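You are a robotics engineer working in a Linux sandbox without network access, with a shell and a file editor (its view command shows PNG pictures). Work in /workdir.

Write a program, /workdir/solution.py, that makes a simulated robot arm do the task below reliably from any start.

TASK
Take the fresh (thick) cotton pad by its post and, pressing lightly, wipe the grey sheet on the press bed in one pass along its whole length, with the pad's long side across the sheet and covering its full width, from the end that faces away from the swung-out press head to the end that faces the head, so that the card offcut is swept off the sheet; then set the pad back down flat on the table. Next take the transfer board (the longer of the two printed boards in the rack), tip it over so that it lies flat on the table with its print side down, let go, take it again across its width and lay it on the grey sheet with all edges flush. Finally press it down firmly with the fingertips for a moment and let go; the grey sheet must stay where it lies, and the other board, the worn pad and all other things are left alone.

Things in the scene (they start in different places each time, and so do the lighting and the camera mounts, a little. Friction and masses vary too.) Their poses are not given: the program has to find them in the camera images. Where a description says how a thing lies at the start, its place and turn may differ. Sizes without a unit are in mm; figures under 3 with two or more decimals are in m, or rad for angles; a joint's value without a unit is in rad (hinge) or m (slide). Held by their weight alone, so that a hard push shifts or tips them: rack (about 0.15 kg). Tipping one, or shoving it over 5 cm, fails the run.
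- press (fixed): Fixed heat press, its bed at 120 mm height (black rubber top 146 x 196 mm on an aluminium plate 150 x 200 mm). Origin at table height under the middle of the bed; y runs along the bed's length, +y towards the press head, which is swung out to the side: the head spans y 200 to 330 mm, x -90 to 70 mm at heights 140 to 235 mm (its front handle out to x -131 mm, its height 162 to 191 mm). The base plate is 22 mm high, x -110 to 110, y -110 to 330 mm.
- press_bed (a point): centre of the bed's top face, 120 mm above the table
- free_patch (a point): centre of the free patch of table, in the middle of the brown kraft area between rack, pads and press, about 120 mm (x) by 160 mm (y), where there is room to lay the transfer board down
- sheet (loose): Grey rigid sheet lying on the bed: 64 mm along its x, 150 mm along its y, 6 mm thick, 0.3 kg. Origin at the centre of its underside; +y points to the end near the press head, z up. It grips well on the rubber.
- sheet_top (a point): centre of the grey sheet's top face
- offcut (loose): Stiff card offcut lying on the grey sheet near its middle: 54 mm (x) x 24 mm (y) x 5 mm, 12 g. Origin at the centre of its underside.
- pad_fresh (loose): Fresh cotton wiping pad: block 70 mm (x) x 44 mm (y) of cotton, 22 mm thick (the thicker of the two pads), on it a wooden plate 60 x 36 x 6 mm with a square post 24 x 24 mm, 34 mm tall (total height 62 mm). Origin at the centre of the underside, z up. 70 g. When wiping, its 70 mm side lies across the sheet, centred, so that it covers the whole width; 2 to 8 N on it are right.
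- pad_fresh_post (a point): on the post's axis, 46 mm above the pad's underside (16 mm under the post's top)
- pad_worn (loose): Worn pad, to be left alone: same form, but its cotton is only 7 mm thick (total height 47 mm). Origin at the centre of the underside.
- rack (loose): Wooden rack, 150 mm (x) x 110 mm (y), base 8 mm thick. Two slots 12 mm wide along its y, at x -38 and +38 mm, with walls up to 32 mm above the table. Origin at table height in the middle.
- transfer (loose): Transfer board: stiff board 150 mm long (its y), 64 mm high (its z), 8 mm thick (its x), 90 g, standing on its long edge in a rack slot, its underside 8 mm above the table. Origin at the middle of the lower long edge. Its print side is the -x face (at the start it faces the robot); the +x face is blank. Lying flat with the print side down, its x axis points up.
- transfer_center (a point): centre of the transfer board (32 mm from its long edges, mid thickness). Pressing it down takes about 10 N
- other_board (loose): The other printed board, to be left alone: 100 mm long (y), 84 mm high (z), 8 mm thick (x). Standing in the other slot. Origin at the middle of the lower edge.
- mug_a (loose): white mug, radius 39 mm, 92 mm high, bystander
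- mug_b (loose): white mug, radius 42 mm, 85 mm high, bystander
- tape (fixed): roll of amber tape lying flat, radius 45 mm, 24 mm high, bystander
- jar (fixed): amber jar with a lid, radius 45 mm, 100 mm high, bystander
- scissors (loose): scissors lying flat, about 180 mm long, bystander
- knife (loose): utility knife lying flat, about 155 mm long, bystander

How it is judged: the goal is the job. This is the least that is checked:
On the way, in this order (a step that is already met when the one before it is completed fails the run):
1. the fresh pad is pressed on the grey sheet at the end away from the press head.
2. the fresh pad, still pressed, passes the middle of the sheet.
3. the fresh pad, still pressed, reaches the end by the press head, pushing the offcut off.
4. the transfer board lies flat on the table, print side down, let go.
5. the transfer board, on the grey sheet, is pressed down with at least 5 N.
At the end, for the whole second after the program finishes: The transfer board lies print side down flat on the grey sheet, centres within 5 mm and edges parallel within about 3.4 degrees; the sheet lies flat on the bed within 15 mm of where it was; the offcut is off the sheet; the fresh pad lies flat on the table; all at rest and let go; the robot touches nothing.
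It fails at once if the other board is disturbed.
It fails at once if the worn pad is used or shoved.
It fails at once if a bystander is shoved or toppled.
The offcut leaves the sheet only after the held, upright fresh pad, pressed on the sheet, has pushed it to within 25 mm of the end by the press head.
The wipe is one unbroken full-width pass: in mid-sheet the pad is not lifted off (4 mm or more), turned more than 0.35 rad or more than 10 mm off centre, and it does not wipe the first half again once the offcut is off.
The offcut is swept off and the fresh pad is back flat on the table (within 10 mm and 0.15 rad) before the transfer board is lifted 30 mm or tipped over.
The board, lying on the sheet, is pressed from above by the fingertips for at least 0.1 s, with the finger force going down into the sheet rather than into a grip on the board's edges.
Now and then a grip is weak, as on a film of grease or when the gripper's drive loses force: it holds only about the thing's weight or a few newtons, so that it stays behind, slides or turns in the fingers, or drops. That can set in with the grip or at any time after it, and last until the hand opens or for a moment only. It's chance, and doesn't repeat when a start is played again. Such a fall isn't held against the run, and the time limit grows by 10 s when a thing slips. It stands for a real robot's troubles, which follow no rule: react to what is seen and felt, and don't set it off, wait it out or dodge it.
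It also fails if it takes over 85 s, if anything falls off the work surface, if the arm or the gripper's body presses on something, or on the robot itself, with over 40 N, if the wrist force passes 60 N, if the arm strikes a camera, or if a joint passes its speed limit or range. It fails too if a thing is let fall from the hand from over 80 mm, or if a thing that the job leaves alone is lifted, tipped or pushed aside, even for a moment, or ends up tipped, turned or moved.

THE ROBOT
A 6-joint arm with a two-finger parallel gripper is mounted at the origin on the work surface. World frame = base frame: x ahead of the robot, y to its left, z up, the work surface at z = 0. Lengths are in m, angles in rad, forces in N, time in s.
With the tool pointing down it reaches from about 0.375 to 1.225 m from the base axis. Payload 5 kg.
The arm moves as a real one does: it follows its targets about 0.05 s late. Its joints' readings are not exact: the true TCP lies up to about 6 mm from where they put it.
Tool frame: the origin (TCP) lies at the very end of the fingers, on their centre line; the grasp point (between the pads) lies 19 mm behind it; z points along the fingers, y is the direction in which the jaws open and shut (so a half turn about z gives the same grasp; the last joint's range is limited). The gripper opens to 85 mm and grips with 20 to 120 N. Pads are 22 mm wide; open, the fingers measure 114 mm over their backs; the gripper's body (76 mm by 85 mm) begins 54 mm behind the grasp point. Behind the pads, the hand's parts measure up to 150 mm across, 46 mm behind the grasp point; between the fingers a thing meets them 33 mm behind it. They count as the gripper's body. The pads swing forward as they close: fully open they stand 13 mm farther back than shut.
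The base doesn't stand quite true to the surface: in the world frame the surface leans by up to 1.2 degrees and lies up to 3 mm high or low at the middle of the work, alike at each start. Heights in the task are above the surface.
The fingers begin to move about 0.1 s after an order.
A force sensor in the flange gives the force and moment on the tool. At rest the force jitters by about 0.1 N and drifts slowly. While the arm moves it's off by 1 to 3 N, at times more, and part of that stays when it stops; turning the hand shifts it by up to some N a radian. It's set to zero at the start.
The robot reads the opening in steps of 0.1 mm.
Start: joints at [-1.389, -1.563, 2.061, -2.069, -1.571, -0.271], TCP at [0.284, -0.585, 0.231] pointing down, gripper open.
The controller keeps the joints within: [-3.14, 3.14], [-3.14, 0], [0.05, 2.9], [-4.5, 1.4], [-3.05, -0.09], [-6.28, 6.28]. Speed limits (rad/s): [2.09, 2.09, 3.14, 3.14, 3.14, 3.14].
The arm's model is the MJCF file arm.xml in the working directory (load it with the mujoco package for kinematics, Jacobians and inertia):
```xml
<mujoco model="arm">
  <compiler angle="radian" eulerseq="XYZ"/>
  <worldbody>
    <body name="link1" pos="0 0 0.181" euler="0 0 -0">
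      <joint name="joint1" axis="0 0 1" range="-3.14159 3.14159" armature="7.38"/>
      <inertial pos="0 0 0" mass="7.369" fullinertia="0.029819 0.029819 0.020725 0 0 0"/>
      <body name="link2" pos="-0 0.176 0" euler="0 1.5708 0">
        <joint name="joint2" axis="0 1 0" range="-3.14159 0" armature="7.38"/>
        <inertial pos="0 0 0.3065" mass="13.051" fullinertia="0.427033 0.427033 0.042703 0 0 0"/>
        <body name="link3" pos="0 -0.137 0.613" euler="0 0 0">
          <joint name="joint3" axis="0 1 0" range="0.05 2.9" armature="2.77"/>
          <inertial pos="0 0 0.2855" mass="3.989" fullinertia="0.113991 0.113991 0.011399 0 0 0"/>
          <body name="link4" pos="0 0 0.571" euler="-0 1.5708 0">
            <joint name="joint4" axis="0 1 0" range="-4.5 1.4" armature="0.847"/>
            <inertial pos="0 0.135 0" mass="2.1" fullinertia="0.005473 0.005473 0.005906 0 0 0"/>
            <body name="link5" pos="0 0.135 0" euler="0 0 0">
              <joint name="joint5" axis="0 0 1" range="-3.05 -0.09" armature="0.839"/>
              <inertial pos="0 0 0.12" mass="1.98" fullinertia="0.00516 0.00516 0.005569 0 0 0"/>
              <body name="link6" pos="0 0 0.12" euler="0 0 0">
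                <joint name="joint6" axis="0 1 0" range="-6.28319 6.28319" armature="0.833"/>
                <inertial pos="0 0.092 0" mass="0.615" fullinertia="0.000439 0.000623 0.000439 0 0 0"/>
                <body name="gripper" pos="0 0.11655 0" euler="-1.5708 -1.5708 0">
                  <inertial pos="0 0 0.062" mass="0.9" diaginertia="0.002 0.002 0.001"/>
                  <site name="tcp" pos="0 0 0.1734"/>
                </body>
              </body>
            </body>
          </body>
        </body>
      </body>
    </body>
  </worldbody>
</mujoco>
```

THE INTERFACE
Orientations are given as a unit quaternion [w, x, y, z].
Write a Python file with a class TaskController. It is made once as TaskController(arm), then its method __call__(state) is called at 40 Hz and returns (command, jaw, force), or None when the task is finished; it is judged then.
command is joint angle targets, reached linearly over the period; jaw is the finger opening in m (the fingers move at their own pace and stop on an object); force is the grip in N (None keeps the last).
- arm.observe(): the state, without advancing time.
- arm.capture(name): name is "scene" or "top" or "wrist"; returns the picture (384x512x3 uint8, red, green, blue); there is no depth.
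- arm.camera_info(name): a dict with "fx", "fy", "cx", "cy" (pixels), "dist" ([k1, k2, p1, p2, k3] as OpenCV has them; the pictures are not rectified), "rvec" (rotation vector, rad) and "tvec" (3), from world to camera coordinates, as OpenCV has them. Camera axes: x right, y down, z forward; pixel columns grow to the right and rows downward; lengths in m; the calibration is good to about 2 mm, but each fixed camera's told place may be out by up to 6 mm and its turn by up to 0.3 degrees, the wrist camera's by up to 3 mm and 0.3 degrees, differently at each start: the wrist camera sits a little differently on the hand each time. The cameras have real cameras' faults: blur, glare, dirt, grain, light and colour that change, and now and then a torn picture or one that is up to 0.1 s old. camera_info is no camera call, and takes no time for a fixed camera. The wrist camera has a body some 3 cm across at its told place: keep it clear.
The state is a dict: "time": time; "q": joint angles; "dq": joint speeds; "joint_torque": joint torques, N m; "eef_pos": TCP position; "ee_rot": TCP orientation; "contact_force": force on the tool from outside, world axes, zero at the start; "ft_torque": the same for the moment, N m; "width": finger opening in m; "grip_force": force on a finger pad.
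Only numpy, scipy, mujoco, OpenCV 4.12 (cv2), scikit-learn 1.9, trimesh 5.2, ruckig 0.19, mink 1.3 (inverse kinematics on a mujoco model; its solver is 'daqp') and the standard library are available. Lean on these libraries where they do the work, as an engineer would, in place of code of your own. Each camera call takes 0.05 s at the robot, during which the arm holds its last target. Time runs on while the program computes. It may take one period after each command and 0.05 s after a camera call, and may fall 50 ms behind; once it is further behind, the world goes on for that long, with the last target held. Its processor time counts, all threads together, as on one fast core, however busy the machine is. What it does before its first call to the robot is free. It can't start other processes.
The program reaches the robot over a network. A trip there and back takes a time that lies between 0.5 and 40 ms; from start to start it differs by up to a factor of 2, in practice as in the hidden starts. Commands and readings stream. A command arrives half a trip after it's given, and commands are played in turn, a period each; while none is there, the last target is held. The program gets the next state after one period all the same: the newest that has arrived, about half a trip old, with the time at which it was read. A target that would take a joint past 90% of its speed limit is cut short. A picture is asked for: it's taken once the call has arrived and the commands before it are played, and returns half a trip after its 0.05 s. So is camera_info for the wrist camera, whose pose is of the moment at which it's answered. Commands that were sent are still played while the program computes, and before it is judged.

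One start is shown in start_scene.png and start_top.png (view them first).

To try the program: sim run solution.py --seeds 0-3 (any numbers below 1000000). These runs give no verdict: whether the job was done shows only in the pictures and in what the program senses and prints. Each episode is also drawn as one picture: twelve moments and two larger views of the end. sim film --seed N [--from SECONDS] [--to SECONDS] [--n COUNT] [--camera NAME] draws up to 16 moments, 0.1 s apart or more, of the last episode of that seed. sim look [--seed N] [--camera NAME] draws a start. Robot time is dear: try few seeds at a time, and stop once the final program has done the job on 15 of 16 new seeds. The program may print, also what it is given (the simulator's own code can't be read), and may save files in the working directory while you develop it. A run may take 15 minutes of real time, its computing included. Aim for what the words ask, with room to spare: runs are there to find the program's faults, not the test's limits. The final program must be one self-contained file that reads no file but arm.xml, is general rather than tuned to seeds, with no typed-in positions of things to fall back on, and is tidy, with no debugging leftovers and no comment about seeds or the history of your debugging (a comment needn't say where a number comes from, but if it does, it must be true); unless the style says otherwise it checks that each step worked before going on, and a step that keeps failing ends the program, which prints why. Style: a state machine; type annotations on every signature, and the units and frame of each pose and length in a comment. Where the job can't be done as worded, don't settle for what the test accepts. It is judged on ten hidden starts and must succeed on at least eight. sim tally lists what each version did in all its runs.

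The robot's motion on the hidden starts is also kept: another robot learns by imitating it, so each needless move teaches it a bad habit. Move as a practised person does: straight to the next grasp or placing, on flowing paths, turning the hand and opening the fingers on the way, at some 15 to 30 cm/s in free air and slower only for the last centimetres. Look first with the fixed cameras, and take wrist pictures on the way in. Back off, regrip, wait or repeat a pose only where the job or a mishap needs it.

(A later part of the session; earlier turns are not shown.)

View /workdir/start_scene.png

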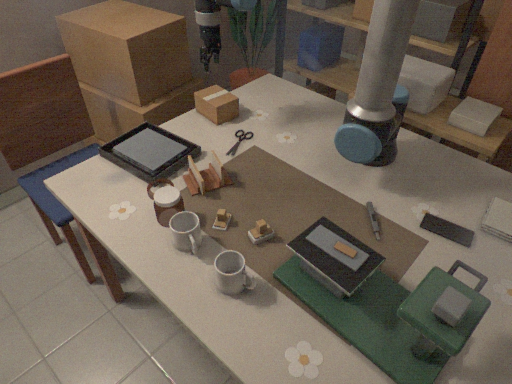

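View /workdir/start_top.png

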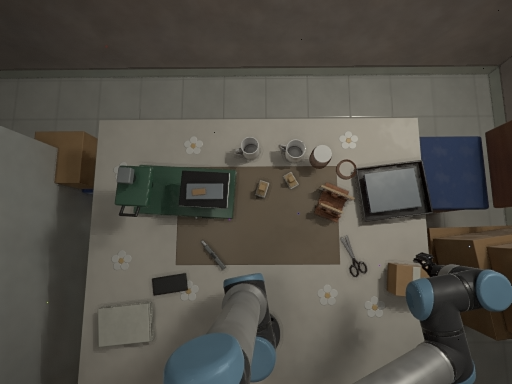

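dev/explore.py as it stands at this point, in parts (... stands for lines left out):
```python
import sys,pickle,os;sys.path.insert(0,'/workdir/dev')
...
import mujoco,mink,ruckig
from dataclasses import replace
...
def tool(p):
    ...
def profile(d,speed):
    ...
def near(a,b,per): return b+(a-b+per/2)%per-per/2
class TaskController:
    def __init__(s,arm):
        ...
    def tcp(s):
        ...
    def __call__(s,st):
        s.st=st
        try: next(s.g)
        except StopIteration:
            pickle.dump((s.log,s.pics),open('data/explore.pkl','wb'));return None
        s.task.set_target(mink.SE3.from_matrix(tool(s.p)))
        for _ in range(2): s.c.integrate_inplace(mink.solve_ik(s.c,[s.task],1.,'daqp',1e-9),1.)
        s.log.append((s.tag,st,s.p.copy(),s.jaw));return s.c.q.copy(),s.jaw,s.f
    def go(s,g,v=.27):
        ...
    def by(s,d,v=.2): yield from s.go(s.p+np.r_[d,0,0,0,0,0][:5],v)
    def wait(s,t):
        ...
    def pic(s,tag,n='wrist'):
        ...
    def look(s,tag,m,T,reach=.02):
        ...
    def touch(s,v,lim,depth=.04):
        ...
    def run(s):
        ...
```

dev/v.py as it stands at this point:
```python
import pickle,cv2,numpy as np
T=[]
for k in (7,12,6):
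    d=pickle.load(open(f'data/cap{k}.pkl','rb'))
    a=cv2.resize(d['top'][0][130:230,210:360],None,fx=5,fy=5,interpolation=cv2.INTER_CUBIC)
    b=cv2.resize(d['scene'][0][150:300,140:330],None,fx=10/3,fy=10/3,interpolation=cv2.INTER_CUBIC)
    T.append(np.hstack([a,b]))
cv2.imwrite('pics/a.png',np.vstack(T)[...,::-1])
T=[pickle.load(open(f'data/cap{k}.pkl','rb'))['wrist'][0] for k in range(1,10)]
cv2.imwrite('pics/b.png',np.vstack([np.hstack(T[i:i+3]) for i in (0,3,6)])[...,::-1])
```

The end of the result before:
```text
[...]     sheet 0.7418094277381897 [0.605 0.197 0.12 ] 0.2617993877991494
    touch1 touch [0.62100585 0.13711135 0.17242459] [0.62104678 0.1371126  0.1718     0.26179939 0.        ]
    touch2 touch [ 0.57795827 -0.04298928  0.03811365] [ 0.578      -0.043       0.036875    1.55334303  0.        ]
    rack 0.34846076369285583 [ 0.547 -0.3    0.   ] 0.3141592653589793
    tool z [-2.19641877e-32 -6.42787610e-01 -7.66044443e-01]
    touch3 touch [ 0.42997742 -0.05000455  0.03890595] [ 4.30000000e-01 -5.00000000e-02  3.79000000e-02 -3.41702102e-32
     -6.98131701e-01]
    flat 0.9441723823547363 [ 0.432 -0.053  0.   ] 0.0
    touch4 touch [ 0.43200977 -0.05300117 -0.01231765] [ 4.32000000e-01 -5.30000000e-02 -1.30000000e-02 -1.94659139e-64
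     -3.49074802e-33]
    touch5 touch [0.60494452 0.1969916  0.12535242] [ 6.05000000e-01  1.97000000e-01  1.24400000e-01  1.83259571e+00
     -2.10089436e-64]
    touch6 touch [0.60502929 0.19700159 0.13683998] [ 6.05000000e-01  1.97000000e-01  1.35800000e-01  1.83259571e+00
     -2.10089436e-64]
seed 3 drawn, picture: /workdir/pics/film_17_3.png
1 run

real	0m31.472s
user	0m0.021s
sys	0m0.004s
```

View /workdir/pics/film_17_3.png

```bash
cd /workdir; python -c "import matplotlib" ; cat > dev/p.py <<'E'
import pickle,cv2,numpy as np
log,pics=pickle.load(open('data/explore.pkl','rb'))
W=[]
for t,n,im,i,s in pics:
    if t!='start': im=im.copy();cv2.putText(im,t,(5,20),0,.7,(255,0,0),2);W.append(im)
print(len(W));W=(W+[W[0]*0]*3)[:15]
cv2.imwrite('pics/a.png',np.vstack([np.hstack(W[i:i+3]) for i in range(0,15,3)])[...,::-1])
last=None
for k,(tag,s,p,j) in enumerate(log):
    nxt=[l[0] for l in log[k:k+26]]
    step=2 if (tag.startswith('touch') and nxt[-1]!=tag) or tag[:5] in('close','open','tip') else 8
    if k%step==0: print(f"{s['time']:.2f} {tag:7s} z {p[2]*1e3:.2f} {s['eef_pos'][2]*1e3:.2f} F {np.round(s['contact_force'],1)} w {s['width']*1e3:.1f} g {s['grip_force']:.0f}")
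E
python dev/p.py
```

View /workdir/pics/a.png

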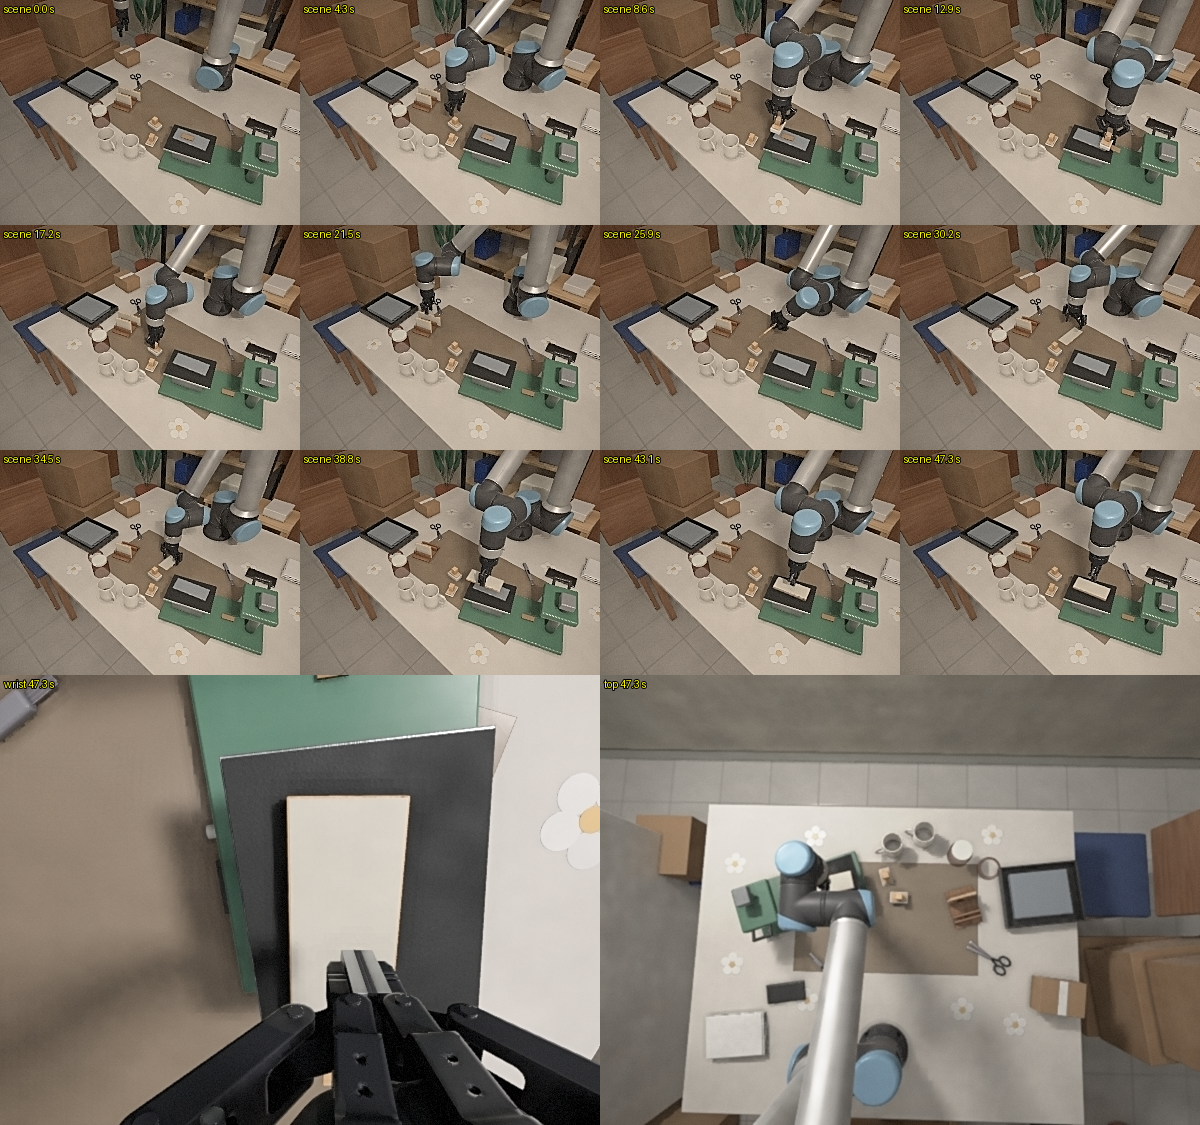

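```text
13
0.00 topad   z 231.34 231.35 F [0. 0. 0.] w 85.4 g 0
0.85 topad   z 229.01 231.05 F [-0.8 -0.7 -0.5] w 78.8 g 0
1.05 topad   z 220.40 225.78 F [-1.  -0.6 -1.6] w 50.4 g 0
1.25 topad   z 210.33 215.85 F [-1.  -0.5 -0. ] w 45.0 g 0
1.45 topad   z 200.25 205.77 F [ 0.4 -0.5  0. ] w 45.0 g 0
1.65 topad   z 190.18 195.71 F [-2.1  0.   0.1] w 45.0 g 0
1.85 topad   z 180.10 185.63 F [-1.5 -1.5 -0.1] w 45.0 g 0
2.05 topad   z 170.02 175.56 F [-2.9 -0.  -0.5] w 45.0 g 0
2.25 topad   z 159.95 165.50 F [-1.2 -0.2 -0. ] w 45.0 g 0
2.45 topad   z 149.87 155.35 F [-2.6 -1.   0. ] w 45.0 g 0
2.65 topad   z 139.80 145.33 F [-1.3 -0.2 -2. ] w 45.0 g 0
2.85 topad   z 129.72 135.26 F [-1.4 -1.2 -0.4] w 45.0 g 0
3.05 topad   z 119.98 125.18 F [-2.9 -2.1 -0.5] w 45.0 g 0
3.25 topad   z 115.21 116.86 F [-1.3 -0.9 -1.4] w 45.0 g 0
3.45 topad   z 115.00 114.92 F [-2.6 -1.9 -0.4] w 45.0 g 0
3.78 topad   z 114.45 115.00 F [-2.8 -1.9 -0.4] w 45.0 g 0
3.98 topad   z 105.39 111.58 F [-2.4 -2.4  0.5] w 45.0 g 0
4.18 topad   z 100.01 101.32 F [-1.7 -1.1 -1.7] w 45.0 g 0
4.38 topad   z 94.16 99.60 F [-2.7 -2.   0.5] w 45.0 g 0
4.58 topad   z 62.17 82.24 F [-2.  -1.6  1.4] w 45.0 g 0
4.78 topad   z 39.10 47.81 F [-2.1 -2.3 -1.4] w 45.0 g 0
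4.93 close   z 38.00 37.81 F [-2.3 -1.8 -1.4] w 45.0 g 0
4.98 close   z 38.00 37.64 F [-2.7 -1.6 -0.9] w 45.0 g 0
5.03 close   z 38.00 37.79 F [-2.2 -1.7 -0.8] w 45.0 g 0
5.08 close   z 38.00 37.90 F [-2.1 -2.  -0.6] w 41.4 g 0
5.13 close   z 38.00 37.97 F [-2.  -1.9 -0.6] w 34.2 g 0
5.18 close   z 38.00 37.98 F [-2.1 -1.6 -0.8] w 26.7 g 0
5.23 close   z 38.00 38.18 F [-2.1 -1.7  1. ] w 23.2 g 40
5.28 close   z 38.00 38.15 F [-1.8 -1.6  0.9] w 23.2 g 40
5.33 close   z 38.00 38.15 F [-1.8 -1.5  1.4] w 23.2 g 40
5.38 close   z 38.00 38.15 F [-1.9 -1.7  1.2] w 23.2 g 40
5.43 close   z 38.00 38.15 F [-2.1 -1.6  1.4] w 23.2 g 40
5.48 close   z 38.00 38.15 F [-2.  -1.7  1.4] w 23.2 g 40
5.53 close   z 38.00 38.15 F [-1.9 -1.4  1.3] w 23.2 g 40
5.58 close   z 38.00 38.15 F [-2.  -1.5  1.3] w 23.2 g 40
5.63 close   z 38.00 38.15 F [-1.9 -1.7  1.3] w 23.2 g 40
5.68 close   z 38.00 38.15 F [-2.  -1.6  1.3] w 23.2 g 40
5.92 carry   z 39.15 38.15 F [-2.  -1.6  1.2] w 23.2 g 40
6.12 carry   z 63.45 45.46 F [-2.3 -2.2 -3.4] w 23.2 g 40
6.33 carry   z 103.09 81.08 F [-3.  -1.4 -1.4] w 23.2 g 40
6.53 carry   z 142.84 121.05 F [-3.4 -1.6 -1.8] w 23.2 g 40
6.72 carry   z 181.61 160.80 F [-1.7 -1.1 -1.9] w 23.2 g 40
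6.92 carry   z 197.86 193.70 F [-2.2 -1.6  0.1] w 23.2 g 40
7.12 carry   z 198.00 198.18 F [-2.3 -2.3 -1.8] w 23.2 g 40
7.33 carry   z 198.00 197.95 F [-2.6 -3.5 -0.9] w 23.2 g 40
7.53 carry   z 198.00 197.96 F [-1.1 -2.1 -1.7] w 23.2 g 40
7.72 carry   z 198.00 197.95 F [-2.5 -2.4 -1.1] w 23.2 g 40
7.92 carry   z 198.00 197.96 F [-2.8 -0.1  0.1] w 23.2 g 40
8.12 carry   z 198.00 197.98 F [-1.6  0.2 -0.7] w 23.2 g 40
8.32 carry   z 198.00 197.94 F [-1.8 -0.3 -1.3] w 23.2 g 40
8.72 carry   z 197.60 197.94 F [-1.8 -0.5 -1.2] w 23.2 g 40
8.93 carry   z 184.81 194.10 F [-1.4 -1.  -0.3] w 23.2 g 40
9.12 carry   z 176.01 178.18 F [-1.5 -0.3 -1.9] w 23.2 g 40
9.32 touch1  z 176.00 175.82 F [-2.2 -0.2 -0.9] w 23.2 g 40
9.53 touch1  z 174.60 175.47 F [-2.  -0.4 -0.8] w 23.2 g 40
9.72 touch1  z 173.00 173.83 F [-1.8 -0.3 -0.7] w 23.2 g 40
9.78 touch1  z 172.60 173.42 F [-1.9 -0.1 -0.7] w 23.2 g 40
9.82 touch1  z 172.20 173.02 F [-1.8 -0.2 -1. ] w 23.2 g 40
9.88 touch1  z 171.80 172.61 F [-2.  -0.2 -0.9] w 23.2 g 40
9.93 touch1  z 171.80 172.33 F [-3.6 -1.   6. ] w 23.2 g 40
9.97 touch1  z 171.80 172.22 F [-5.7 -1.1 10. ] w 23.2 g 41
10.03 touch1  z 171.80 172.26 F [-3.2 -0.   7.5] w 23.2 g 41
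10.07 touch1  z 171.80 172.28 F [-3.5  0.   7.1] w 23.2 g 41
10.12 touch1  z 171.80 172.28 F [-3.4 -0.1  7. ] w 23.2 g 41
10.18 touch1  z 171.80 172.29 F [-3.5 -0.1  7. ] w 23.2 g 41
10.22 touch1  z 171.80 172.28 F [-3.3  0.   7.1] w 23.2 g 41
10.28 touch1  z 171.80 172.29 F [-3.4 -0.2  6.8] w 23.2 g 41
10.32 touch1  z 171.80 172.29 F [-3.7  0.   6.9] w 23.2 g 41
10.38 touch1  z 171.80 172.29 F [-3.5 -0.3  6.9] w 23.2 g 41
10.53 wipe    z 172.07 172.35 F [-2.2 -1.1  4.9] w 23.2 g 40
10.72 wipe    z 172.02 172.46 F [-0.7 -2.   3.5] w 23.2 g 40
10.93 wipe    z 172.15 172.58 F [-1.6 -1.9  4.9] w 23.2 g 40
11.12 wipe    z 172.26 172.70 F [-1.  -1.5  4.1] w 23.2 g 40
11.32 wipe    z 172.37 172.83 F [-1.4 -2.1  4. ] w 23.2 g 40
11.53 wipe    z 172.51 172.95 F [-1.4 -2.1  4.8] w 23.2 g 40
11.72 wipe    z 172.65 173.08 F [-1.4 -1.9  4.6] w 23.2 g 40
11.93 wipe    z 172.77 173.20 F [-0.8 -1.7  5. ] w 23.2 g 40
12.12 wipe    z 172.89 173.32 F [-1.1 -1.8  4.8] w 23.2 g 40
12.32 wipe    z 173.06 173.46 F [-0.9 -2.1  4.4] w 23.2 g 40
12.53 wipe    z 173.14 173.55 F [-1.5 -1.5  3.6] w 23.2 g 40
12.72 wipe    z 172.76 172.98 F [-1.8  0.6 -1.1] w 23.2 g 40
12.93 wipe    z 172.76 172.69 F [-2.  -0.4 -1.2] w 23.2 g 40
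13.12 up      z 172.77 172.70 F [-2.2 -0.4 -1.1] w 23.2 g 40
13.47 up      z 183.53 174.30 F [-1.4 -0.2 -2.3] w 23.2 g 40
13.67 up      z 201.65 193.39 F [-1.8 -0.4 -0.9] w 23.2 g 40
13.87 up      z 202.76 203.10 F [-1.7 -0.1 -1.2] w 23.2 g 41
14.07 up      z 202.76 202.71 F [-1.7  0.3 -1.2] w 23.2 g 41
14.27 up      z 202.44 202.66 F [-2.3  1.5 -1.5] w 23.2 g 41
14.47 up      z 201.27 201.92 F [-1.7  1.9 -0.6] w 23.2 g 41
14.67 up      z 199.91 200.61 F [-1.6 -0.6 -1.5] w 23.2 g 41
14.87 up      z 198.54 199.31 F [-3.3 -0.9 -1. ] w 23.2 g 41
15.07 up      z 197.17 197.88 F [-2.8 -2.  -1.5] w 23.2 g 41
15.27 up      z 195.82 196.51 F [-3.1 -2.  -1.4] w 23.2 g 41
15.47 up      z 195.06 195.31 F [-2.3 -2.6 -1.7] w 23.2 g 41
15.67 up      z 194.51 194.93 F [-1.4 -1.4 -0.6] w 23.2 g 41
15.87 up      z 173.59 189.99 F [-2.2 -1.7  0.2] w 23.2 g 41
16.07 up      z 122.87 152.71 F [-3.6 -1.9 -1.9] w 23.2 g 41
16.27 up      z 70.74 98.53 F [-1.7 -1.5 -0.2] w 23.2 g 41
16.47 up      z 45.16 53.92 F [-2.4 -1.7 -3. ] w 23.2 g 41
16.67 touch2  z 44.00 43.55 F [-2.5 -1.6 -0.9] w 23.2 g 41
16.87 touch2  z 42.50 43.90 F [-2.8 -1.5 -0.8] w 23.2 g 41
16.92 touch2  z 41.75 43.43 F [-2.8 -1.1 -0.7] w 23.2 g 41
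16.97 touch2  z 41.00 42.68 F [-2.5 -1.3 -0.7] w 23.2 g 41
17.02 touch2  z 40.25 41.88 F [-2.1 -1.3 -0.7] w 23.2 g 41
17.07 touch2  z 39.50 41.11 F [-2.2 -1.3 -0.8] w 23.2 g 41
17.12 touch2  z 38.75 40.36 F [-1.7 -1.6 -0.7] w 23.2 g 41
17.17 touch2  z 38.00 39.61 F [-1.8 -1.3 -1.2] w 23.2 g 41
17.22 touch2  z 37.25 38.85 F [-1.8 -1.3 -0.6] w 23.2 g 41
17.27 touch2  z 36.88 38.11 F [-9.3 -0.1 19.6] w 23.2 g 44
17.32 touch2  z 36.88 37.95 F [-10.2   0.8  29.2] w 23.2 g 45
17.37 touch2  z 36.88 37.93 F [-10.3   1.   29.3] w 23.2 g 45
17.42 touch2  z 36.88 37.96 F [-9.4  0.8 26.3] w 23.2 g 44
17.47 touch2  z 36.88 37.96 F [-8.7  0.5 24.4] w 23.2 g 44
17.52 touch2  z 36.88 37.97 F [-8.3  0.5 23.9] w 23.2 g 44
17.57 open    z 36.88 37.96 F [-8.2  0.5 23.8] w 23.2 g 44
17.62 open    z 36.88 37.97 F [-8.3  0.4 23.9] w 23.2 g 44
17.67 open    z 36.88 37.96 F [-8.1  0.4 23.8] w 23.2 g 44
17.72 open    z 36.88 37.70 F [-2.4 -1.3 -0.1] w 26.8 g 0
17.77 open    z 36.88 37.16 F [-2.  -1.2 -0.3] w 34.0 g 0
17.82 open    z 36.88 36.96 F [-2.1 -1.3 -0.2] w 39.6 g 0
17.87 open    z 36.88 36.91 F [-2.2 -1.4 -0.3] w 40.0 g 0
17.92 open    z 36.88 36.89 F [-1.9 -1.2 -0.3] w 40.0 g 0
17.97 open    z 36.88 36.88 F [-2.  -1.5 -0.1] w 40.0 g 0
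18.02 open    z 36.88 36.88 F [-2.2 -1.6 -0.2] w 40.0 g 0
18.07 open    z 37.02 36.87 F [-2.  -1.7  0.1] w 40.0 g 0
18.12 open    z 38.01 36.88 F [-2.3 -1.5 -0.2] w 40.0 g 0
18.17 open    z 40.70 36.98 F [-1.7 -1.6 -0.6] w 40.0 g 0
18.22 open    z 45.75 37.71 F [-1.4 -2.1 -1. ] w 40.0 g 0
18.27 open    z 53.12 39.90 F [-1.7 -1.1 -2.2] w 40.0 g 0
18.32 open    z 62.13 44.30 F [-1.6 -1.1 -1.4] w 40.0 g 0
18.37 open    z 71.92 51.10 F [-2.6 -1.3 -2. ] w 40.0 g 0
18.42 open    z 81.83 59.85 F [-3.2 -1.4 -1.3] w 40.0 g 0
18.47 open    z 91.62 69.66 F [-2.8 -0.9 -1.2] w 40.0 g 0
18.52 open    z 100.63 79.73 F [-1.1 -2.   0.1] w 40.0 g 0
18.57 open    z 108.00 89.68 F [-1.7 -1.3 -0.1] w 40.0 g 0
18.62 open    z 113.05 99.00 F [-1.4 -1.1 -0.1] w 40.0 g 0
18.67 open    z 115.74 106.91 F [-3.3 -0.8  0.8] w 40.0 g 0
18.72 open    z 116.73 112.63 F [-2.5 -1.6  0.7] w 40.0 g 0
18.77 open    z 116.87 115.90 F [-2.4 -1.3  0.5] w 40.0 g 0
18.87 torack  z 116.89 117.31 F [-2.  -1.5 -0.5] w 40.0 g 0
19.07 torack  z 117.17 116.98 F [-1.1 -0.2 -0.6] w 40.0 g 0
19.27 torack  z 117.76 117.42 F [-2.6 -1.4  0.4] w 40.0 g 0
19.47 torack  z 118.36 118.05 F [-1.9 -1.6 -1. ] w 40.0 g 0
19.67 torack  z 118.97 118.65 F [-1.7 -0.8 -0.1] w 40.0 g 0
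19.87 torack  z 119.57 119.26 F [-1.6 -1.6 -0.3] w 40.0 g 0
20.07 torack  z 119.96 119.84 F [-1.8 -3.  -1.1] w 40.0 g 0
20.27 torack  z 120.00 120.01 F [-2.5 -2.7 -0.7] w 40.0 g 0
20.70 torack  z 119.88 120.01 F [-2.3 -1.6 -0.6] w 40.0 g 0
20.90 torack  z 108.95 117.42 F [-2.1 -1.6  1. ] w 40.0 g 0
21.10 torack  z 100.02 102.53 F [-2.3 -2.  -0.8] w 40.0 g 0
21.30 torack  z 93.94 99.54 F [-2.1 -2.1  0.8] w 40.0 g 0
21.50 torack  z 65.98 82.62 F [-1.5 -1.4  0.7] w 40.0 g 0
21.70 torack  z 54.02 56.66 F [-1.6 -1.8 -0.6] w 40.0 g 0
21.75 close2  z 54.00 54.32 F [-2.4 -1.6 -0.9] w 40.0 g 0
21.80 close2  z 54.00 53.64 F [-1.8 -2.1 -0.5] w 40.0 g 0
21.85 close2  z 54.00 53.69 F [-1.6 -1.8  0.2] w 40.0 g 0
21.90 close2  z 54.00 53.85 F [-1.7 -1.8 -0.2] w 39.4 g 0
21.95 close2  z 54.00 53.94 F [-1.9 -2.   0.1] w 32.9 g 0
22.00 close2  z 54.00 53.98 F [-1.8 -1.9 -0.2] w 25.4 g 0
22.05 close2  z 54.00 53.99 F [-1.8 -1.9 -0.2] w 17.9 g 0
22.10 close2  z 54.00 53.99 F [-1.9 -1.9 -0.1] w 10.5 g 0
22.15 close2  z 54.00 54.13 F [-1.7 -2.4  0.5] w 6.8 g 41
22.20 close2  z 54.00 54.11 F [-1.7 -1.9  1.2] w 6.8 g 41
22.25 close2  z 54.00 54.11 F [-1.5 -1.9  1.1] w 6.8 g 41
22.30 close2  z 54.00 54.12 F [-1.6 -2.1  1.2] w 6.8 g 41
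22.35 close2  z 54.00 54.11 F [-1.6 -2.1  1.5] w 6.8 g 41
22.40 close2  z 54.00 54.11 F [-1.8 -2.1  1.3] w 6.8 g 41
22.64 carry2  z 55.14 54.12 F [-1.3 -2.1  1.1] w 6.8 g 41
22.84 carry2  z 79.32 61.36 F [-1.6 -1.8 -3.9] w 6.8 g 40
23.04 carry2  z 118.87 96.87 F [-0.9 -1.8 -1.7] w 6.8 g 40
23.24 carry2  z 150.16 136.04 F [-1.9 -1.4 -1. ] w 6.8 g 40
23.44 carry2  z 154.00 154.24 F [-1.7 -1.8 -1.4] w 6.8 g 40
23.64 carry2  z 153.82 153.95 F [-1.4 -2.9 -1.6] w 6.8 g 40
23.84 carry2  z 153.26 153.56 F [-1.4 -1.6 -1.8] w 6.8 g 40
24.04 carry2  z 152.54 152.83 F [-0.4 -0.5 -1.3] w 6.8 g 40
24.24 carry2  z 151.82 152.13 F [-1.5 -0.3 -1.3] w 6.8 g 40
24.44 carry2  z 151.10 151.42 F [-2.8 -1.9 -0.4] w 6.8 g 40
24.64 carry2  z 150.42 150.70 F [-1.4 -1.1 -0.9] w 6.8 g 40
24.84 carry2  z 150.04 150.12 F [-1.2  1.2 -2.5] w 6.8 g 40
25.04 carry2  z 149.94 149.92 F [-1.3  1.3 -1.2] w 6.8 g 40
25.24 carry2  z 143.44 148.73 F [-1.   0.  -1.1] w 6.8 g 40
25.44 carry2  z 121.70 135.59 F [-1.1 -0.4  0.3] w 6.8 g 40
25.64 carry2  z 94.09 109.37 F [-0.6  0.7 -1.2] w 6.8 g 40
25.84 carry2  z 67.70 81.68 F [-1.   0.  -1.7] w 6.8 g 40
26.04 carry2  z 53.51 58.95 F [-1.3  0.1 -3.5] w 6.8 g 40
26.24 touch3  z 52.00 51.68 F [-2.   0.1 -2.7] w 6.8 g 40
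26.44 touch3  z 51.40 51.90 F [-1.7  0.  -2.3] w 6.8 g 40
26.64 touch3  z 49.00 50.28 F [-1.4 -0.  -2.1] w 6.8 g 40
26.84 touch3  z 46.60 47.86 F [-1.5 -0.3 -2. ] w 6.8 g 40
27.04 touch3  z 44.20 45.46 F [-1.2 -0.2 -2.1] w 6.8 g 40
27.24 touch3  z 41.80 43.06 F [-1.4 -0.1 -2.2] w 6.8 g 40
27.29 touch3  z 41.20 42.45 F [-1.7 -0.2 -2.2] w 6.8 g 40
27.34 touch3  z 40.60 41.86 F [-1.7 -0.4 -2.3] w 6.8 g 40
27.39 touch3  z 40.00 41.26 F [-1.6  0.2 -2.1] w 6.8 g 40
27.44 touch3  z 39.40 40.66 F [-1.7 -0.3 -2.5] w 6.8 g 40
27.49 touch3  z 38.80 40.06 F [-1.6  0.  -2.2] w 6.8 g 40
27.54 touch3  z 38.20 39.46 F [-2.  -0.  -2.4] w 6.8 g 40
27.59 touch3  z 37.90 38.91 F [-1.7  0.6  1.3] w 6.8 g 41
27.64 touch3  z 37.90 38.48 F [-2.7  1.8  6.6] w 6.8 g 42
27.69 touch3  z 37.90 38.23 F [-3.3  2.2  8.7] w 6.8 g 42
27.74 touch3  z 37.90 38.23 F [-2.8  1.1  7.3] w 6.8 g 42
27.79 touch3  z 37.90 38.24 F [-2.7  0.6  6.8] w 6.8 g 42
27.84 touch3  z 37.90 38.25 F [-2.6  0.5  6.2] w 6.8 g 42
28.02 tip     z 37.90 38.25 F [-2.7  0.1  6.1] w 6.8 g 42
28.07 tip     z 37.90 38.25 F [-2.4  0.2  6.3] w 6.8 g 42
28.12 tip     z 37.90 38.25 F [-2.7 -0.   6. ] w 6.8 g 42
28.18 tip     z 37.90 38.16 F [-1.  -0.4 -2.4] w 10.3 g 0
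28.23 tip     z 37.90 37.96 F [-1.3 -1.2 -1.7] w 17.6 g 0
28.27 tip     z 37.90 37.90 F [-1.5 -1.  -1.4] w 25.0 g 0
28.32 tip     z 37.90 37.89 F [-1.3 -0.9 -1.4] w 32.5 g 0
28.38 tip     z 37.90 37.89 F [-1.3 -0.8 -1.5] w 40.1 g 0
28.43 tip     z 37.90 37.88 F [-1.1 -0.7 -1.4] w 47.5 g 0
28.48 tip     z 37.90 37.88 F [-1.2 -0.6 -1.5] w 54.9 g 0
28.52 tip     z 37.90 37.88 F [-1.2 -0.8 -1.2] w 62.2 g 0
28.57 tip     z 37.91 37.89 F [-0.9 -0.6 -1.1] w 69.0 g 0
28.62 tip     z 38.25 37.90 F [-1.  -0.8 -1.2] w 70.0 g 0
28.68 tip     z 39.54 37.92 F [-1.2 -0.8 -1.4] w 70.0 g 0
28.73 tip     z 42.16 38.16 F [-1.4 -1.  -1.7] w 70.0 g 0
28.77 tip     z 45.64 39.17 F [-1.1 -1.  -1.8] w 70.0 g 0
28.82 tip     z 49.39 41.41 F [-1.6 -0.3 -2.6] w 70.0 g 0
28.88 tip     z 53.14 44.70 F [-1.  -0.1 -2.1] w 70.0 g 0
28.93 tip     z 56.62 48.47 F [-1.7 -0.4 -1.8] w 70.0 g 0
28.98 tip     z 59.24 52.32 F [-1.4 -0.5 -1.5] w 70.0 g 0
29.02 tip     z 60.53 55.94 F [-0.9  0.3 -1.3] w 70.0 g 0
29.07 tip     z 60.87 58.84 F [-1.8  0.2 -1.3] w 70.0 g 0
29.12 tip     z 60.88 60.53 F [-1.8  0.3 -0.5] w 70.0 g 0
29.18 tip     z 60.92 61.09 F [-1.5  0.2 -1.4] w 70.0 g 0
29.23 tip     z 61.05 61.11 F [-1.5  0.2 -1.8] w 70.0 g 0
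29.27 tip     z 61.35 61.02 F [-1.6 -0.1 -1.6] w 70.6 g 0
29.32 tip     z 61.84 61.00 F [-1.7  0.3 -1.6] w 76.9 g 0
29.38 tip     z 62.53 61.16 F [-1.3  0.3 -1.4] w 83.3 g 0
29.43 tip     z 63.42 61.54 F [-1.2  0.7 -1.8] w 84.9 g 0
29.48 tip     z 64.51 62.14 F [-1.5  0.5 -2.1] w 85.0 g 0
29.52 tip     z 65.75 62.97 F [-1.9  0.2 -1.8] w 85.0 g 0
29.57 tip     z 67.07 64.01 F [-1.7  1.4 -1.7] w 85.0 g 0
29.62 tip     z 68.42 65.25 F [-1.2  0.3 -2. ] w 85.0 g 0
29.68 tip     z 69.77 66.63 F [-1.1  0.4 -1.2] w 85.0 g 0
29.73 tip     z 71.11 68.07 F [-1.8  0.2 -1. ] w 85.0 g 0
29.77 tip     z 72.46 69.50 F [-1.4  0.7 -1.1] w 85.0 g 0
29.82 tip     z 73.81 70.89 F [-1.9 -0.2 -1.4] w 85.0 g 0
29.88 tip     z 75.13 72.26 F [-0.9 -0.6 -0.3] w 85.0 g 0
29.93 tip     z 76.37 73.63 F [ 0.  -0.7 -0.5] w 85.0 g 0
29.98 tip     z 77.46 74.97 F [-1.7 -0.4  0.1] w 85.0 g 0
30.02 tip     z 78.35 76.28 F [-1.8  0.1  0.6] w 85.0 g 0
30.07 tip     z 79.04 77.45 F [-1.7 -0.5 -0.8] w 85.0 g 0
30.12 tip     z 79.53 78.42 F [-1.  -0.9  0. ] w 85.0 g 0
30.18 tip     z 79.83 79.15 F [-1.2 -0.7  0. ] w 85.0 g 0
30.23 tip     z 79.96 79.66 F [-1.3 -0.8 -0.4] w 85.0 g 0
30.27 tip     z 80.00 79.97 F [-1.6 -1.  -0.6] w 85.0 g 0
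30.32 tip     z 80.00 80.11 F [-1.  -0.5 -0.9] w 85.0 g 0
30.38 tip     z 80.00 80.12 F [-1.  -0.1 -1.1] w 85.0 g 0
30.43 tip     z 80.00 80.08 F [-1.  -0.1 -0.9] w 85.0 g 0
30.48 tip     z 80.00 80.04 F [-1.1 -0.2 -1.1] w 85.0 g 0
30.52 tip     z 80.00 80.02 F [-1.2  0.1 -1. ] w 85.0 g 0
30.57 tip     z 80.00 80.01 F [-1.4 -0.  -0.9] w 85.0 g 0
30.94 tip     z 80.00 80.00 F [-1.4  0.1 -0.9] w 85.0 g 0
30.99 tip     z 80.00 80.00 F [-1.4  0.1 -0.8] w 85.0 g 0
31.04 tip     z 80.00 80.00 F [-1.2  0.1 -0.9] w 85.0 g 0
31.09 tip     z 80.00 80.00 F [-1.3  0.1 -0.9] w 85.0 g 0
31.35 tip     z 79.86 80.00 F [-1.4 -0.  -1.1] w 85.0 g 0
31.40 tip     z 78.89 80.00 F [-1.3  0.2 -0.8] w 85.0 g 0
31.45 tip     z 76.28 79.88 F [-1.   0.1 -0.5] w 85.0 g 0
31.50 tip     z 71.87 79.12 F [-1.2  0.8  0.2] w 81.6 g 0
31.55 tip     z 66.43 77.00 F [-1.3  0.9  0.7] w 78.1 g 0
31.60 tip     z 60.77 73.08 F [-1.5  0.4  1. ] w 78.0 g 0
31.65 tip     z 55.74 67.82 F [-1.7  0.5  0.7] w 78.0 g 0
31.70 tip     z 52.16 62.08 F [-1.2  0.3 -0.2] w 78.0 g 0
31.75 tip     z 50.47 56.76 F [-0.9 -0.9 -1.4] w 78.0 g 0
31.80 tip     z 50.02 52.71 F [-1.6 -0.2 -1.7] w 78.0 g 0
31.85 tip     z 49.98 50.46 F [-1.3 -0.2 -1.6] w 78.0 g 0
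31.90 tip     z 49.56 49.79 F [-1.1  0.3 -0.9] w 78.0 g 0
31.95 tip     z 47.95 49.75 F [-0.9  0.3 -0.1] w 78.0 g 0
32.00 tip     z 44.39 49.55 F [-1.1  0.4  0.3] w 78.0 g 0
32.05 tip     z 38.74 48.30 F [-1.2  0.5  0.8] w 78.0 g 0
32.10 tip     z 31.70 45.35 F [-1.7 -0.4  1.2] w 78.0 g 0
32.15 tip     z 24.08 40.18 F [-1.8  0.4  0.8] w 78.0 g 0
32.20 tip     z 16.66 33.44 F [-2.   0.4  0. ] w 78.0 g 0
32.25 tip     z 10.22 25.85 F [-1.3 -0.1 -0.6] w 78.0 g 0
32.30 tip     z 5.55 18.23 F [-1.   0.4 -0.2] w 78.0 g 0
32.35 tip     z 3.05 11.43 F [-1.5 -0.3 -1.1] w 78.0 g 0
32.40 tip     z 2.13 6.28 F [-1.8 -0.3 -1.7] w 78.0 g 0
32.45 tip     z 2.00 3.16 F [-1.5 -0.3 -1.4] w 78.0 g 0
32.50 touch4  z 2.00 1.95 F [-1.6 -0.3 -1.1] w 78.0 g 0
32.70 touch4  z 1.60 1.95 F [-1.7 -0.3 -0. ] w 78.0 g 0
32.90 touch4  z -0.00 0.89 F [-1.1 -0.3 -0.1] w 78.0 g 0
33.10 touch4  z -1.60 -0.73 F [-1.3  0.3  0.2] w 78.0 g 0
33.30 touch4  z -3.20 -2.32 F [-1.1  0.5 -0.2] w 78.0 g 0
33.50 touch4  z -4.80 -3.92 F [-1.6 -0.3 -0.1] w 78.0 g 0
33.70 touch4  z -6.40 -5.52 F [-1.4  0.4 -0.3] w 78.0 g 0
33.90 touch4  z -8.00 -7.12 F [-1.5  0.3 -0.2] w 78.0 g 0
34.10 touch4  z -9.60 -8.73 F [-1.2  0.3 -0.3] w 78.0 g 0
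34.30 touch4  z -11.20 -10.32 F [-1.   0.1 -0.1] w 78.0 g 0
34.50 touch4  z -12.80 -11.92 F [-1.3  0.2 -0.3] w 78.0 g 0
34.55 touch4  z -13.00 -12.32 F [-1.6  0.5  3.7] w 78.0 g 2
34.60 touch4  z -13.00 -12.61 F [-14.    4.5  33.7] w 78.0 g 17
34.65 touch4  z -13.00 -12.71 F [-20.7   6.   47.8] w 78.0 g 24
34.70 touch4  z -13.00 -12.68 F [-19.3   5.3  44.1] w 78.0 g 22
34.75 touch4  z -13.00 -12.65 F [-18.3   4.7  41.5] w 78.0 g 21
34.80 touch4  z -13.00 -12.64 F [-18.3   4.8  40.4] w 78.0 g 20
34.85 touch4  z -12.86 -12.64 F [-18.    4.7  40.1] w 78.0 g 20
34.90 touch4  z -11.89 -12.65 F [-17.8   4.7  40. ] w 78.0 g 20
34.95 touch4  z -10.10 -12.55 F [-13.9   3.6  29.1] w 78.0 g 15
35.00 touch4  z -8.31 -11.96 F [-1.1  0.2 -1.3] w 78.0 g 0
35.05 touch4  z -7.34 -10.50 F [-1.8  0.7 -0.7] w 78.0 g 0
35.10 touch4  z -7.20 -8.72 F [-1.6  0.2  0.3] w 78.0 g 0
35.15 close3  z -7.20 -7.47 F [-1.3  0.2  0.4] w 78.0 g 0
35.20 close3  z -7.20 -7.09 F [-1.1  0.1 -0.5] w 78.0 g 0
35.25 close3  z -7.20 -7.08 F [-1.5  0.2 -0.7] w 78.0 g 0
35.30 close3  z -7.20 -7.14 F [-1.4  0.1 -0.7] w 74.5 g 0
35.35 close3  z -7.20 -7.17 F [-1.2  0.  -0.4] w 67.6 g 0
35.40 close3  z -7.20 -7.01 F [-5.9  2.9 21.7] w 62.9 g 39
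35.45 close3  z -7.20 -6.88 F [-5.2  1.8 14.3] w 62.8 g 40
35.50 close3  z -7.20 -6.88 F [-5.2  1.5 13.7] w 62.8 g 40
35.55 close3  z -7.20 -6.88 F [-5.2  1.6 13.8] w 62.8 g 40
35.60 close3  z -7.20 -6.88 F [-5.1  1.5 13.6] w 62.8 g 40
35.65 close3  z -7.20 -6.88 F [-5.1  1.6 13.6] w 62.8 g 40
35.70 carry3  z -7.18 -6.88 F [-5.   1.6 13.6] w 62.8 g 40
35.90 carry3  z 5.22 -5.38 F [-1.6  0.3 -3.3] w 62.5 g 44
36.10 carry3  z 43.00 20.82 F [-1.   1.6 -1.7] w 62.5 g 44
36.30 carry3  z 82.75 60.94 F [-0.6  0.6 -1.3] w 62.5 g 44
36.50 carry3  z 122.51 100.71 F [-1.9 -0.9 -1.3] w 62.5 g 44
36.70 carry3  z 153.93 139.75 F [-2.2  1.2 -1. ] w 62.5 g 44
36.90 carry3  z 157.80 157.99 F [-1.7 -0.2 -0.8] w 62.5 g 44
37.10 carry3  z 157.80 157.72 F [-1.4 -1.2 -1.4] w 62.5 g 44
37.30 carry3  z 157.80 157.73 F [-2.   0.1 -0.6] w 62.5 g 44
37.50 carry3  z 157.80 157.76 F [-0.9 -0.3 -0.4] w 62.5 g 44
37.70 carry3  z 157.80 157.74 F [-1.6 -1.3 -1.7] w 62.5 g 44
37.90 carry3  z 157.80 157.73 F [-1.2 -1.3 -1.5] w 62.5 g 44
38.10 carry3  z 157.80 157.73 F [-2.3 -1.1 -1.7] w 62.5 g 44
38.30 carry3  z 157.80 157.73 F [-0.5 -0.4 -0.7] w 62.5 g 44
38.50 carry3  z 157.80 157.70 F [-2.  -2.3 -1.3] w 62.5 g 44
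38.83 carry3  z 157.54 157.71 F [-2.3 -2.4 -1.1] w 62.5 g 44
39.03 carry3  z 147.37 155.09 F [-1.7 -3.2  0. ] w 62.5 g 44
39.23 carry3  z 134.01 140.02 F [-1.8 -0.7 -1.8] w 62.5 g 44
39.43 touch5  z 132.80 132.49 F [-1.9 -2.  -1.4] w 62.5 g 44
39.63 touch5  z 131.90 132.71 F [-1.8 -2.1 -1. ] w 62.5 g 44
39.83 touch5  z 129.50 130.75 F [-2.2 -2.  -1.3] w 62.5 g 44
40.03 touch5  z 127.10 128.33 F [-2.2 -2.2 -0.7] w 62.5 g 44
40.23 touch5  z 124.70 125.93 F [-2.2 -1.6 -1.4] w 62.5 g 44
40.43 touch5  z 124.40 125.13 F [-4.4 -2.4 10.2] w 62.5 g 45
40.63 touch5  z 124.40 125.15 F [-3.9 -2.4  9.5] w 62.5 g 45
40.83 touch5  z 124.40 124.45 F [-2.2 -1.7  0. ] w 79.6 g 0
41.03 touch5  z 124.40 124.41 F [-2.3 -1.8  0.2] w 85.0 g 0
41.18 touch5  z 128.12 124.51 F [-2.  -1.5 -0.4] w 85.0 g 0
41.23 touch5  z 132.53 125.19 F [-1.8 -1.9 -0.9] w 85.0 g 0
41.28 touch5  z 137.97 127.27 F [-1.8 -2.3 -1.3] w 85.0 g 0
41.33 touch5  z 143.63 131.20 F [-1.6 -2.2 -0.9] w 85.0 g 0
41.38 touch5  z 148.66 136.50 F [-2.  -2.4 -0.8] w 85.0 g 0
41.43 touch5  z 152.24 142.29 F [-2.4 -3.1 -1.1] w 85.0 g 0
41.48 touch5  z 153.93 147.69 F [-2.2 -2.4  0.2] w 85.0 g 0
41.53 touch5  z 154.38 151.82 F [-2.4 -1.1  0.1] w 85.0 g 0
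41.58 touch5  z 154.40 154.09 F [-1.4 -1.6  0.6] w 85.0 g 0
41.63 touch5  z 154.40 154.78 F [-2.2 -1.4 -0. ] w 85.0 g 0
41.68 touch5  z 154.40 154.72 F [-2.5 -1.8 -0.4] w 85.0 g 0
41.73 touch5  z 154.40 154.55 F [-2.2 -1.8 -0.7] w 85.0 g 0
41.98 shut    z 154.40 154.40 F [-2.1 -1.8 -0.4] w 85.0 g 0
42.17 shut    z 154.40 154.41 F [-2.2 -1.8 -0.3] w 71.7 g 0
42.38 shut    z 154.40 154.40 F [-2.3 -1.9 -0.2] w 42.2 g 0
42.58 shut    z 154.40 154.40 F [-2.2 -1.8 -0.7] w 10.6 g 0
42.77 shut    z 154.40 154.40 F [-2.2 -1.8 -0.5] w 0.0 g 0
42.98 shut    z 154.40 154.40 F [-2.2 -1.7 -0.6] w 0.0 g 0
43.17 touch6  z 154.40 154.40 F [-2.2 -2.  -0.4] w 0.0 g 0
43.38 touch6  z 153.20 154.37 F [-2.2 -1.9 -0. ] w 0.0 g 0
43.58 touch6  z 150.80 152.12 F [-2.  -1.8 -0. ] w 0.0 g 0
43.77 touch6  z 148.40 149.71 F [-2.4 -1.9 -0.3] w 0.0 g 0
43.98 touch6  z 146.00 147.31 F [-2.1 -2.2  0.1] w 0.0 g 0
44.17 touch6  z 143.60 144.91 F [-2.  -1.9 -0.3] w 0.0 g 0
44.38 touch6  z 141.20 142.52 F [-1.9 -2.3  0.2] w 0.0 g 0
44.58 touch6  z 138.80 140.12 F [-2.3 -1.7 -0.4] w 0.0 g 0
44.77 touch6  z 136.40 137.72 F [-1.7 -1.6 -0.1] w 0.0 g 0
44.98 touch6  z 135.80 136.73 F [-5.6 -2.4 14.7] w -0.0 g 8
45.17 touch6  z 135.80 136.76 F [-4.7 -2.4 13.3] w -0.0 g 7
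45.38 touch6  z 135.94 136.75 F [-4.7 -2.  13.1] w -0.0 g 7
45.58 touch6  z 151.07 138.87 F [-2.2 -2.3 -1.7] w 0.0 g 0
45.77 touch6  z 179.95 164.96 F [-2.1 -2.5 -0.3] w 0.0 g 0
Traceback (most recent call last):
  File "<string>", line 1, in <module>
    import matplotlib
ModuleNotFoundError: No module named 'matplotlib'
```

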